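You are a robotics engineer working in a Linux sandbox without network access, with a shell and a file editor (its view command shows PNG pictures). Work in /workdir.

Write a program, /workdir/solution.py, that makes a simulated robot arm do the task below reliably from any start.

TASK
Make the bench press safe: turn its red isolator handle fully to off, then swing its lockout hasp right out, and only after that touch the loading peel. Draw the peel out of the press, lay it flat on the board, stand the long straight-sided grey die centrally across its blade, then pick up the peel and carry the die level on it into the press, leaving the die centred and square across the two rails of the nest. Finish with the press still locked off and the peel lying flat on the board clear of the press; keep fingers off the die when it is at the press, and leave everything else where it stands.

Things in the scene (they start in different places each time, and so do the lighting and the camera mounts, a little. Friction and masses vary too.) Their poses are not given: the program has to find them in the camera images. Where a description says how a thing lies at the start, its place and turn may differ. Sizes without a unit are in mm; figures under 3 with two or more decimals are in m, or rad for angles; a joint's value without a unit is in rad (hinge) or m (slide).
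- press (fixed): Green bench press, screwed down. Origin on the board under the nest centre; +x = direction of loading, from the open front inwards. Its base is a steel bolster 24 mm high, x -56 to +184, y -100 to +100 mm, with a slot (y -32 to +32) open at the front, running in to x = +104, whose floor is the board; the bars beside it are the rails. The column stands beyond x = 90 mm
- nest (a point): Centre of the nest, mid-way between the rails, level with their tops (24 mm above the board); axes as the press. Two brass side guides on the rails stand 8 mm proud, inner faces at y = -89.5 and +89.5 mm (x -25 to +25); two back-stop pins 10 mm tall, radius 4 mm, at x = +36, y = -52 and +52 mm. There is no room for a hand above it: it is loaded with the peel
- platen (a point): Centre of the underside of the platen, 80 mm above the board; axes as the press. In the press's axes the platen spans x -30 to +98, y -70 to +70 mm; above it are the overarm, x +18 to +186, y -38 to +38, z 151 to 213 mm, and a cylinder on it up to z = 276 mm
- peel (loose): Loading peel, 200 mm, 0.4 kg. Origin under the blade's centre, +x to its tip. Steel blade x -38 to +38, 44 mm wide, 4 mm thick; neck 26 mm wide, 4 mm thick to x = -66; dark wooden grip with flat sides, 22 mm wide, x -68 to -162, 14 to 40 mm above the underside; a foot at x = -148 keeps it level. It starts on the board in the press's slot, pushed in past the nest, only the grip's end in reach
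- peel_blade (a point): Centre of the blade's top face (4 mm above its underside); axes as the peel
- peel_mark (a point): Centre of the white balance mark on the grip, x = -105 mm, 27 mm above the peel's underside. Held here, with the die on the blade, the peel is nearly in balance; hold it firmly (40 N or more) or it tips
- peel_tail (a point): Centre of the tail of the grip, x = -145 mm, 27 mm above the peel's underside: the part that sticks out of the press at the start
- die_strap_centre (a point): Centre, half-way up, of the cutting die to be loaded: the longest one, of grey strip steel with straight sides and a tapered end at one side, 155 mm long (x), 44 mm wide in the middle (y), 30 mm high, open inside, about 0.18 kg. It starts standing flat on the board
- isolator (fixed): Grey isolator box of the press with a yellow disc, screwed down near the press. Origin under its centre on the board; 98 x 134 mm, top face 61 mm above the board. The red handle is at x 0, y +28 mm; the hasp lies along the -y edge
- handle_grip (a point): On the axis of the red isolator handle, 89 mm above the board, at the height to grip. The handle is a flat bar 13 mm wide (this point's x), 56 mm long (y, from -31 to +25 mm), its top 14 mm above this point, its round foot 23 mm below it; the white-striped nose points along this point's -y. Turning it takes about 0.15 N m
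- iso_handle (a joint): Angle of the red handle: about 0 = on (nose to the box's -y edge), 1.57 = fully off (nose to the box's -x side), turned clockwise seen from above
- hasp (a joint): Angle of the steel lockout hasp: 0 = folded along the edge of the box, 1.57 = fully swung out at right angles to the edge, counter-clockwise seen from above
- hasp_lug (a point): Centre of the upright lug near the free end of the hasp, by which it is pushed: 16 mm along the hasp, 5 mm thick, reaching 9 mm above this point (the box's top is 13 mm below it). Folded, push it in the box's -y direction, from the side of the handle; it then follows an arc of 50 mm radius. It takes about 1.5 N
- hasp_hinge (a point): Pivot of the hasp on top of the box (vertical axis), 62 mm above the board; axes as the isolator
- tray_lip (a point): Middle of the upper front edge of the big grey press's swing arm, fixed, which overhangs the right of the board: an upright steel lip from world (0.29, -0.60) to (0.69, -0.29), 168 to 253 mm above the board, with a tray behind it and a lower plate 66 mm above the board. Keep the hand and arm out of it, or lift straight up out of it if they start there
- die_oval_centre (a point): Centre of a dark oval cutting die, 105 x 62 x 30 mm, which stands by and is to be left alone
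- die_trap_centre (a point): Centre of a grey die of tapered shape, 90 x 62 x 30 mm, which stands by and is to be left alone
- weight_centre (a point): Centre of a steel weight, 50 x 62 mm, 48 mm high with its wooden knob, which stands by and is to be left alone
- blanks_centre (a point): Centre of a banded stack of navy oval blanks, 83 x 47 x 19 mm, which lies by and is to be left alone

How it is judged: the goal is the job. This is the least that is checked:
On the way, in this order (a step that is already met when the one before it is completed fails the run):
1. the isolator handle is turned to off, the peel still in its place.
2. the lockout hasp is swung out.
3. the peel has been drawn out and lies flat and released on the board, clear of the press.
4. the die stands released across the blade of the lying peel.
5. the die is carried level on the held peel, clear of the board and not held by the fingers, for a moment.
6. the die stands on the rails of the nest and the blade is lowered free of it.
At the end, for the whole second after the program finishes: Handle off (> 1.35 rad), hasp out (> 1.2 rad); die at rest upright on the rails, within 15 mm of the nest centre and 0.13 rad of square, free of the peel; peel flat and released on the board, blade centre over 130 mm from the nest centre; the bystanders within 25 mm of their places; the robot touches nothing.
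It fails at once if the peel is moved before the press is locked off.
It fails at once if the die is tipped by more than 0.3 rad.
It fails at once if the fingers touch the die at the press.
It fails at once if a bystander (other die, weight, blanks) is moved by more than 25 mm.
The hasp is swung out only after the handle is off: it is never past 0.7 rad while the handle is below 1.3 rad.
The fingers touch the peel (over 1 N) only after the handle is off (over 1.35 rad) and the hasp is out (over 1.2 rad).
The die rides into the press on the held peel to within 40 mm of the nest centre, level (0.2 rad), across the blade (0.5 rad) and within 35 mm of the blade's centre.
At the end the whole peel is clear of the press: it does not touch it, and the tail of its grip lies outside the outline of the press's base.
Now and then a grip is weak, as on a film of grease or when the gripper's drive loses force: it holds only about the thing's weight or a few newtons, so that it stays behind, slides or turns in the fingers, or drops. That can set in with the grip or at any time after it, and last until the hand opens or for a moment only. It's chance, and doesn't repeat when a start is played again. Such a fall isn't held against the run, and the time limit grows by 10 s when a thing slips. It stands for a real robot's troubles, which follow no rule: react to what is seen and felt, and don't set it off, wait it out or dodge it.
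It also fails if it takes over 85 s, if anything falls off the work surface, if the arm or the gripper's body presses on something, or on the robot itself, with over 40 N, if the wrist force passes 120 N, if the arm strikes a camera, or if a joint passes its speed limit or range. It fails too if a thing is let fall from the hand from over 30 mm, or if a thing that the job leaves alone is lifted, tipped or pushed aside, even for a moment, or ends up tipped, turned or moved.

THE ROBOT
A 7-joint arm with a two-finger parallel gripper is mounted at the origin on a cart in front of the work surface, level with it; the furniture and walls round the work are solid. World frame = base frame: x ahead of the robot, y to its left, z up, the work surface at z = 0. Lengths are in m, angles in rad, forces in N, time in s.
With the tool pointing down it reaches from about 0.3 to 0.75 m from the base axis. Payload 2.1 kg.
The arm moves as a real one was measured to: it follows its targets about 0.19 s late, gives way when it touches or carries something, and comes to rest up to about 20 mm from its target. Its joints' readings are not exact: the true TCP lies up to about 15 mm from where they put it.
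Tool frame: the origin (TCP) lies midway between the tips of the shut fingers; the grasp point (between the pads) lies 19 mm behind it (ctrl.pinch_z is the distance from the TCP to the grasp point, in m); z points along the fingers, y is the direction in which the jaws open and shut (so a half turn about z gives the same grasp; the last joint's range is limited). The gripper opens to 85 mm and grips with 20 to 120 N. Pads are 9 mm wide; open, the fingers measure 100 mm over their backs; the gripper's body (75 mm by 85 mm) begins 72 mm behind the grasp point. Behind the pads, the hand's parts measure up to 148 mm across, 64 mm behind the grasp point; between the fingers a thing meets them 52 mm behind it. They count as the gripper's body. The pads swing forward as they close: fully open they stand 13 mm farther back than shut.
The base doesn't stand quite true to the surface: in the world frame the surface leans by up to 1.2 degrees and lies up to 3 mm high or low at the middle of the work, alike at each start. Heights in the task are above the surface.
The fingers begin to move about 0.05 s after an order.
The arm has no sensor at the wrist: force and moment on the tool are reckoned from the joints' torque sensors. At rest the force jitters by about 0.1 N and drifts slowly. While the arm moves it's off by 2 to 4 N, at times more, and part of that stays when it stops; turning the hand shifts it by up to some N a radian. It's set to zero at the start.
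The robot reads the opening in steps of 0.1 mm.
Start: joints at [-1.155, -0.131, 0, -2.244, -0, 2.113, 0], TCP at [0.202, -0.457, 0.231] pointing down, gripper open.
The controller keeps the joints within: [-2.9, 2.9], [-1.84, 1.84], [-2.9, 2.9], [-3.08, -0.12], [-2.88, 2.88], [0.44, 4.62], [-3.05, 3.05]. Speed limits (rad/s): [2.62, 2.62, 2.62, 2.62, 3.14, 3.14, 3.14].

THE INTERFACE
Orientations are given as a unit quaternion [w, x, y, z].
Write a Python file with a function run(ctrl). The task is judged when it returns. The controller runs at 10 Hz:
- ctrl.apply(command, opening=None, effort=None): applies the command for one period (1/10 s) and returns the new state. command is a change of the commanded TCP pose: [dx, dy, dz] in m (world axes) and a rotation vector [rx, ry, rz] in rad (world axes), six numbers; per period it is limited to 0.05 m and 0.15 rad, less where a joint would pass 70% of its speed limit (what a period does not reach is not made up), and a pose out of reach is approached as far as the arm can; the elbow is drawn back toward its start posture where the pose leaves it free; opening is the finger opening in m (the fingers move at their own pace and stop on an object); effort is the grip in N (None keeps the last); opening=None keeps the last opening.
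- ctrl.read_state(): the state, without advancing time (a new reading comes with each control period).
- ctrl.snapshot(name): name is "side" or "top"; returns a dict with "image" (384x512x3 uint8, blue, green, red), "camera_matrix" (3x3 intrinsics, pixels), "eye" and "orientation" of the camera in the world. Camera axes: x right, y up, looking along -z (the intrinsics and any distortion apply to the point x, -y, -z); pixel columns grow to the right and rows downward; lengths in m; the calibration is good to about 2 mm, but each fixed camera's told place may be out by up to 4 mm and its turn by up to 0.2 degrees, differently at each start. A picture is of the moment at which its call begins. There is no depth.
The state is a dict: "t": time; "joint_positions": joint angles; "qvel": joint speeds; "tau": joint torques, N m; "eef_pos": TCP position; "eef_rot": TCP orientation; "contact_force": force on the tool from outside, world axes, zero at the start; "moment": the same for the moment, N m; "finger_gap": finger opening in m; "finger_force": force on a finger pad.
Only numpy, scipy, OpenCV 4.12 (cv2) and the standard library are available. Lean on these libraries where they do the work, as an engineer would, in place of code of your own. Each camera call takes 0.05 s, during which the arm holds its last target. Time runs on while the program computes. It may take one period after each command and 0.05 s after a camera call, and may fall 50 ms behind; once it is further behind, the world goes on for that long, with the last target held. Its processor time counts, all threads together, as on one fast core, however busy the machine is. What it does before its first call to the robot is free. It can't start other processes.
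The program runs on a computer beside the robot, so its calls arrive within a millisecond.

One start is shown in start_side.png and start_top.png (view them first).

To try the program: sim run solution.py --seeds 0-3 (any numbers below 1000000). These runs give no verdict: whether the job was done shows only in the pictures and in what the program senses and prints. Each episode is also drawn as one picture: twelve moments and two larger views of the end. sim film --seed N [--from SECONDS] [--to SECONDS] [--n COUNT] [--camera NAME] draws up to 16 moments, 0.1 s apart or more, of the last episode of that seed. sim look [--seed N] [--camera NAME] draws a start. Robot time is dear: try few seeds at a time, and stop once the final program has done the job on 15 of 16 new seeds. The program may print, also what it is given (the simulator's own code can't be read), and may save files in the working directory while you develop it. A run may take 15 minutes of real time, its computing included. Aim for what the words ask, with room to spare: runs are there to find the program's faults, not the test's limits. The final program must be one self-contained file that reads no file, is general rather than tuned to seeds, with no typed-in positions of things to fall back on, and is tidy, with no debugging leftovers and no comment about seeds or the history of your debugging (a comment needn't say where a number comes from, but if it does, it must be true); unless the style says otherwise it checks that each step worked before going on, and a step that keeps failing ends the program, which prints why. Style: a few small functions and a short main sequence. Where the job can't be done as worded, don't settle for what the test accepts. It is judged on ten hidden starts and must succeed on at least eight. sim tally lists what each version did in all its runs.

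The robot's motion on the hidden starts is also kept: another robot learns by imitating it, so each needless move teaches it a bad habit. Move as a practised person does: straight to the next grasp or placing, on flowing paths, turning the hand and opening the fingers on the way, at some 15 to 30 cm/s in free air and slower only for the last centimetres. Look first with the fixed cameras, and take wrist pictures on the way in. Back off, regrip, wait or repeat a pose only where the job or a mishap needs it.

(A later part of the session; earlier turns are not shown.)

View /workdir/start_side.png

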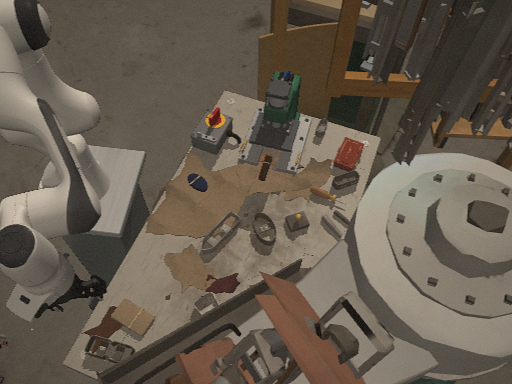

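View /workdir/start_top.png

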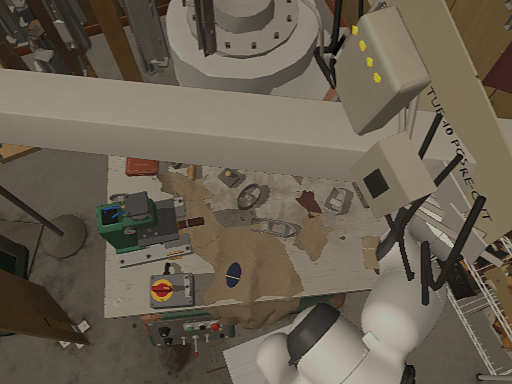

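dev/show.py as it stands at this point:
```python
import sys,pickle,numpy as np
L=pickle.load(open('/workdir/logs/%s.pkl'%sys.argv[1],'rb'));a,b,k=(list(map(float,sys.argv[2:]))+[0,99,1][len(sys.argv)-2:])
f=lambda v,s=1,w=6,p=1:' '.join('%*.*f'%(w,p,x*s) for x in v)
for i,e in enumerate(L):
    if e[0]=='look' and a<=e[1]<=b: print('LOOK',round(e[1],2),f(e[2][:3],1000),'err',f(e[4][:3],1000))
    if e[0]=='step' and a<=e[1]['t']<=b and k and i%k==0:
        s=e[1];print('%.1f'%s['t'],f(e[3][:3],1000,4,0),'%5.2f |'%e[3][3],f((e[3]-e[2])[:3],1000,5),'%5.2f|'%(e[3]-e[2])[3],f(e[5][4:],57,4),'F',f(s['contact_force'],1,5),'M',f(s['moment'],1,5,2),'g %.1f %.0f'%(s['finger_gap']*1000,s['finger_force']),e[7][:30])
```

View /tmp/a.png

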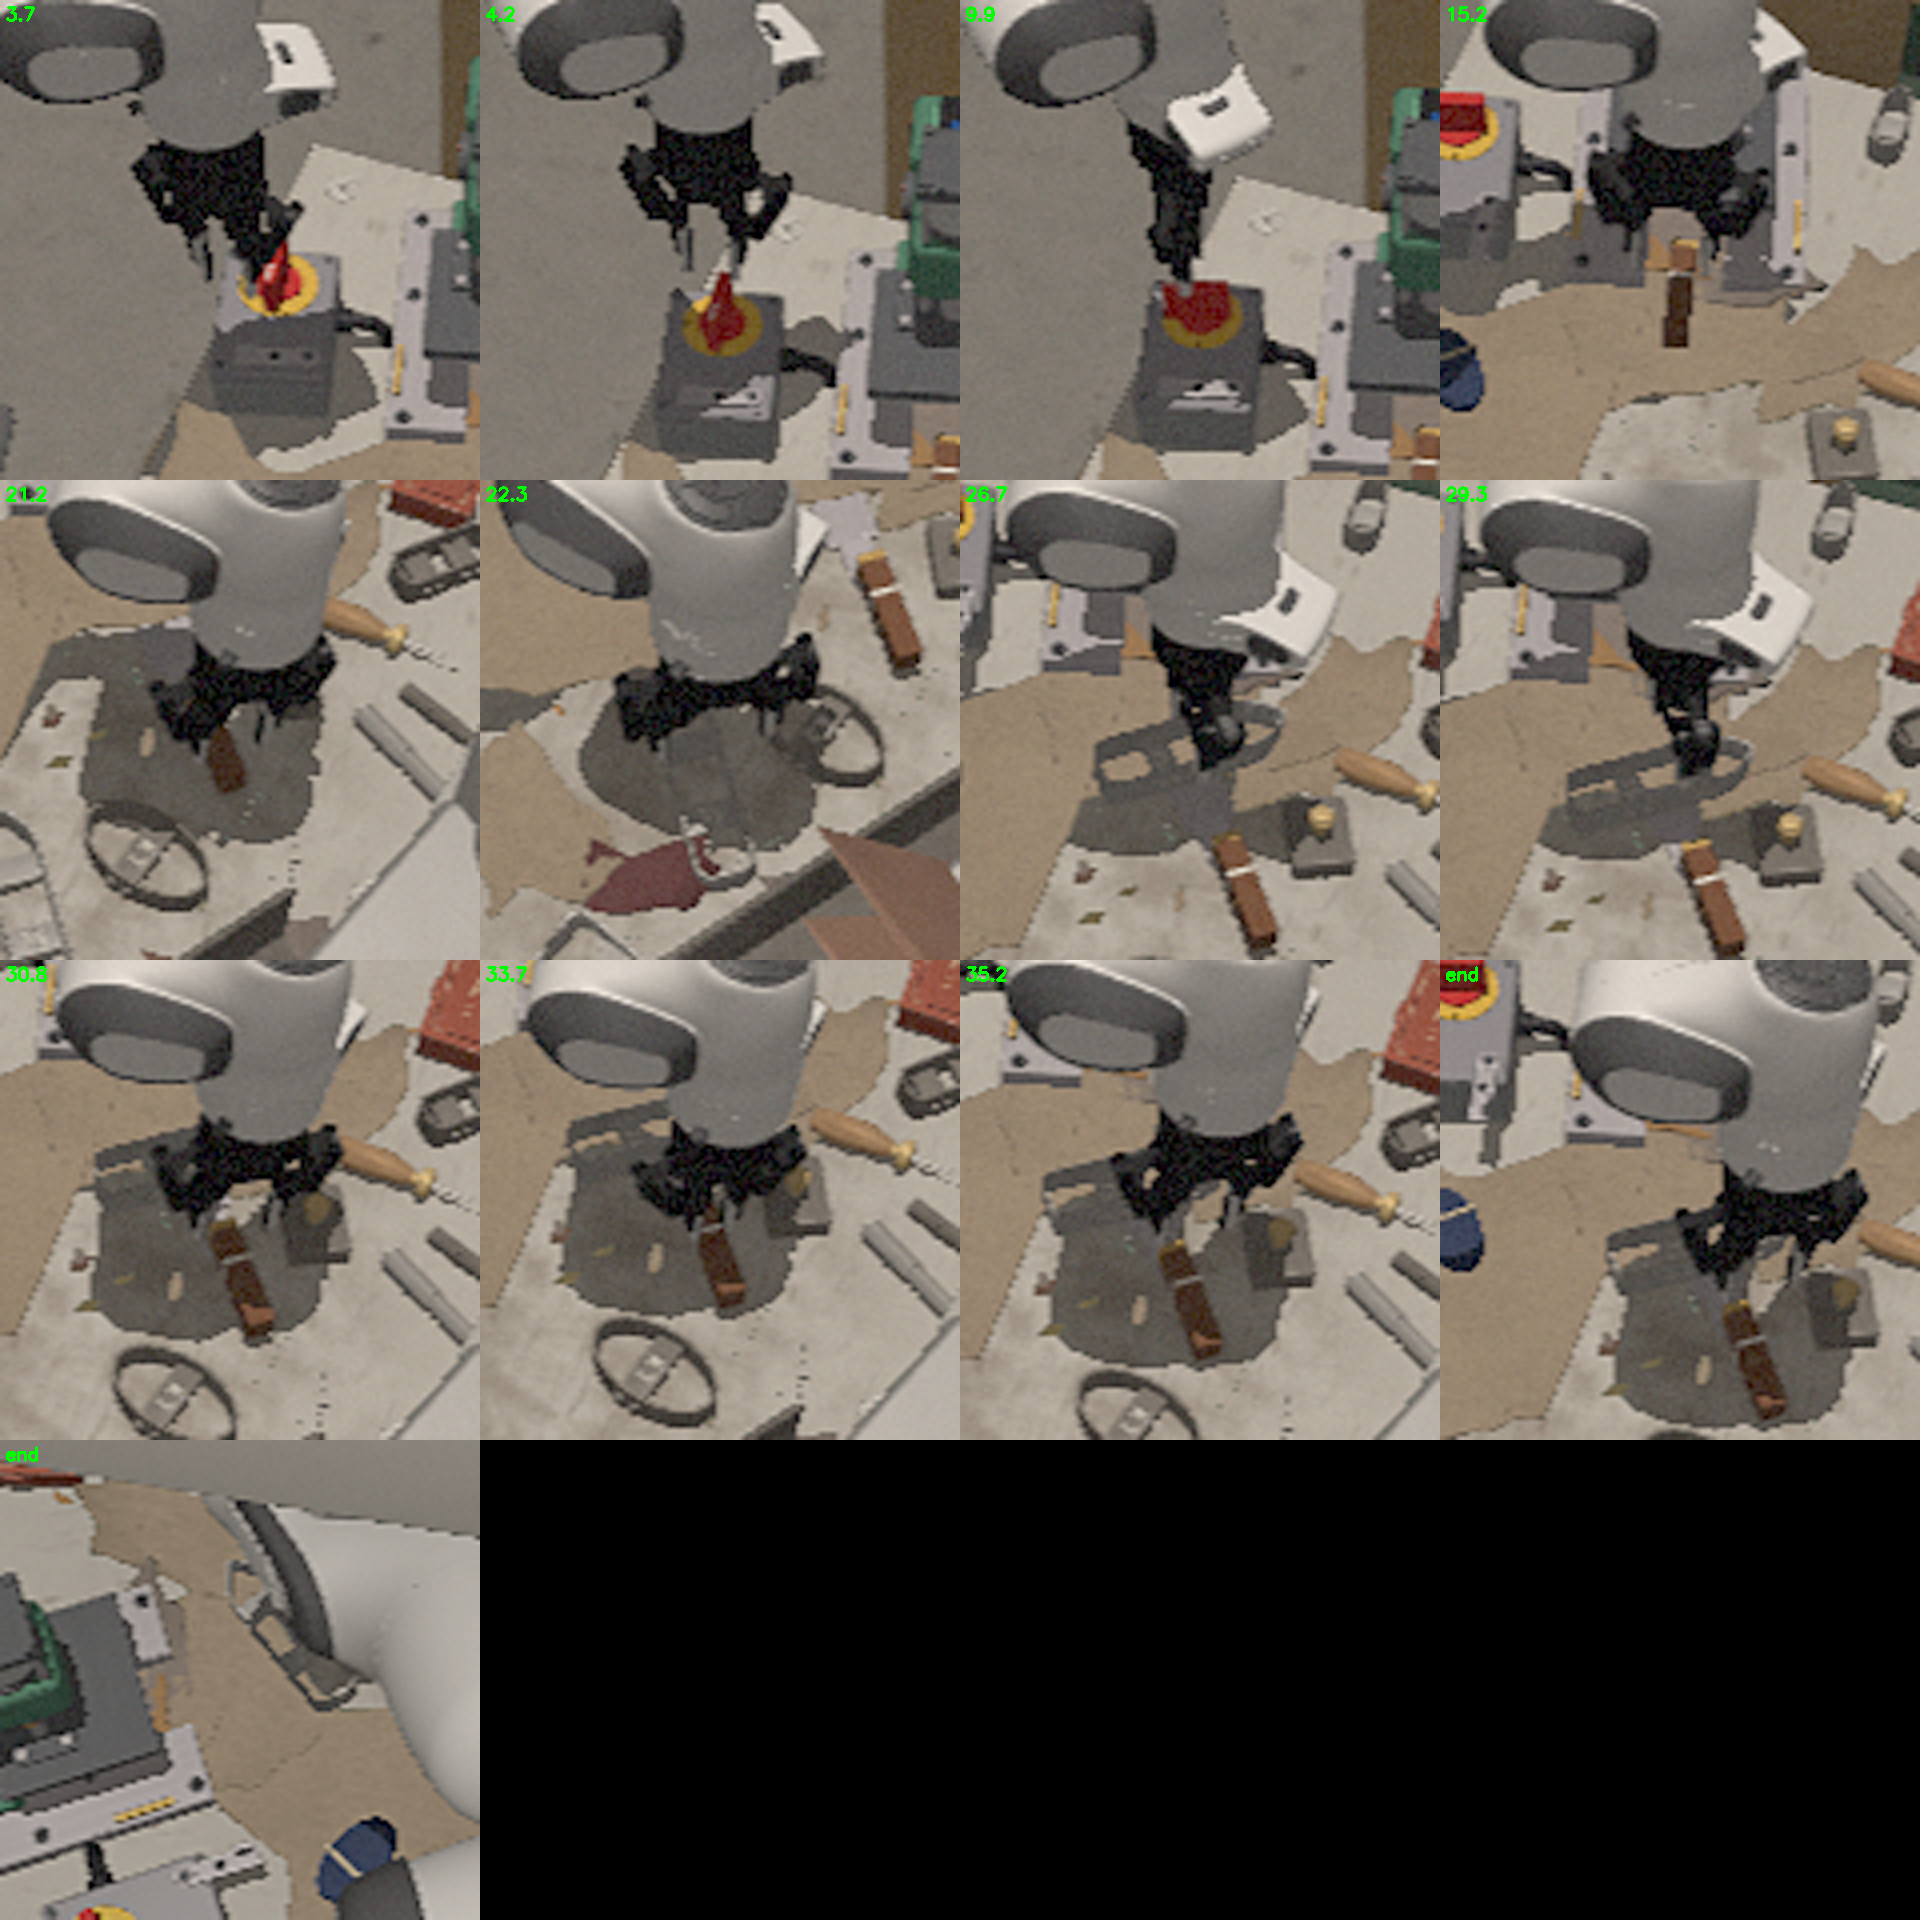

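```bash
cd /workdir; python3 dev/show.py 1 32.7 34.3 1; sim film --seed 3 --from 33.0 --to 34.2 --n 12 --camera side; sim film --seed 3 --n 1 --camera wrist
```

```text
32.8  649  -56    6  1.94 |   2.1  -1.8  -0.8  0.00| -0.5  0.0 F  -1.7  -2.3  -1.5 M -0.26  0.10  0.09 g 40.0 0 grip<pick_up<load_die
32.9  648  -55    7  1.94 |   1.7  -1.3  -0.2  0.00| -0.4 -0.0 F  -0.1  -3.1  -1.8 M -0.36 -0.08  0.07 g 25.1 0 grip<pick_up<load_die
33.0  648  -55    8  1.94 |   1.6  -1.1   0.6  0.00| -0.3 -0.1 F  -0.4  -2.3  -3.0 M -0.24 -0.14  0.01 g 19.1 98 grip<pick_up<load_die
33.1  648  -55    8  1.94 |   1.6  -1.0   0.5  0.00| -0.3 -0.2 F  -0.3  -1.7   2.1 M -0.16 -0.21  0.08 g 19.1 99 grip<pick_up<load_die
33.2  648  -55    8  1.94 |   1.6  -1.1 -16.4  0.00| -0.3 -0.2 F  -0.4  -1.6  -1.6 M -0.17 -0.18  0.04 g 19.1 98 move<carry<load_die
33.3  647  -55    8  1.94 |   0.8  -1.0 -33.2  0.00| -0.3 -0.2 F   0.1  -1.7  -4.3 M -0.27 -0.19  0.00 g 19.7 80 move<carry<load_die
33.4  645  -55    9  1.94 |  -1.5  -0.7 -31.7  0.00| -0.2 -0.1 F  -1.3  -3.3  -6.4 M -0.34 -0.00  0.05 g 19.8 71 move<carry<load_die
33.5  644  -54   14  1.94 |  -2.5  -0.3 -26.9  0.00| -0.1 -0.3 F  -2.3  -2.5  -8.2 M -0.31  0.09  0.08 g 19.8 65 move<carry<load_die
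33.6  645  -54   23  1.94 |  -1.9  -0.3 -18.1  0.00| -0.2 -0.6 F  -2.2  -3.2  -6.3 M -0.34  0.04  0.11 g 19.8 48 move<carry<load_die
33.7  645  -54   34  1.94 |  12.9  -7.3  -7.3  0.08| -0.2 -0.7 F  -2.0  -1.3  -8.2 M -0.46  0.03  0.09 g 16.3 103 move<carry<load_die
LOOK 33.66  644.8  -54.4   33.7 err   -4.5   -3.7   -6.0
33.8  642  -54   42  1.94 |   1.6  -8.8   8.1  0.02| -0.2 -0.6 F  -1.0  -2.4  -7.9 M -0.56 -0.01  0.05 g 16.3 103 move<carry<load_die
33.9  641  -54   42  1.94 |   0.9  -3.6   0.2  0.01| -0.2 -0.4 F  -0.8  -2.4  -7.4 M -0.48 -0.09  0.06 g 16.3 103 move<carry<load_die
34.0  639  -53   40  1.94 |  -2.1   0.6  10.4  0.00| -0.2 -0.2 F  -1.9  -1.8  -7.4 M -0.43  0.03  0.09 g 16.3 103 move<carry<withdraw<load_die
34.1  637  -53   38  1.94 |  -1.7   0.0  -1.4 -0.00| -0.2  0.0 F  -0.9  -2.6  -2.3 M -0.24  0.16  0.03 g 22.3 0 release<put_down<withdraw<load
34.2  637  -53   40  1.94 |  -1.1  -0.0   0.1 -0.00| -0.1 -0.1 F  -0.4  -2.2  -1.8 M -0.28  0.07  0.06 g 37.2 0 release<put_down<withdraw<load
picture: /workdir/pics/part_0_3.png
refused: cameras: side, top
```

View /workdir/pics/part_0_3.png

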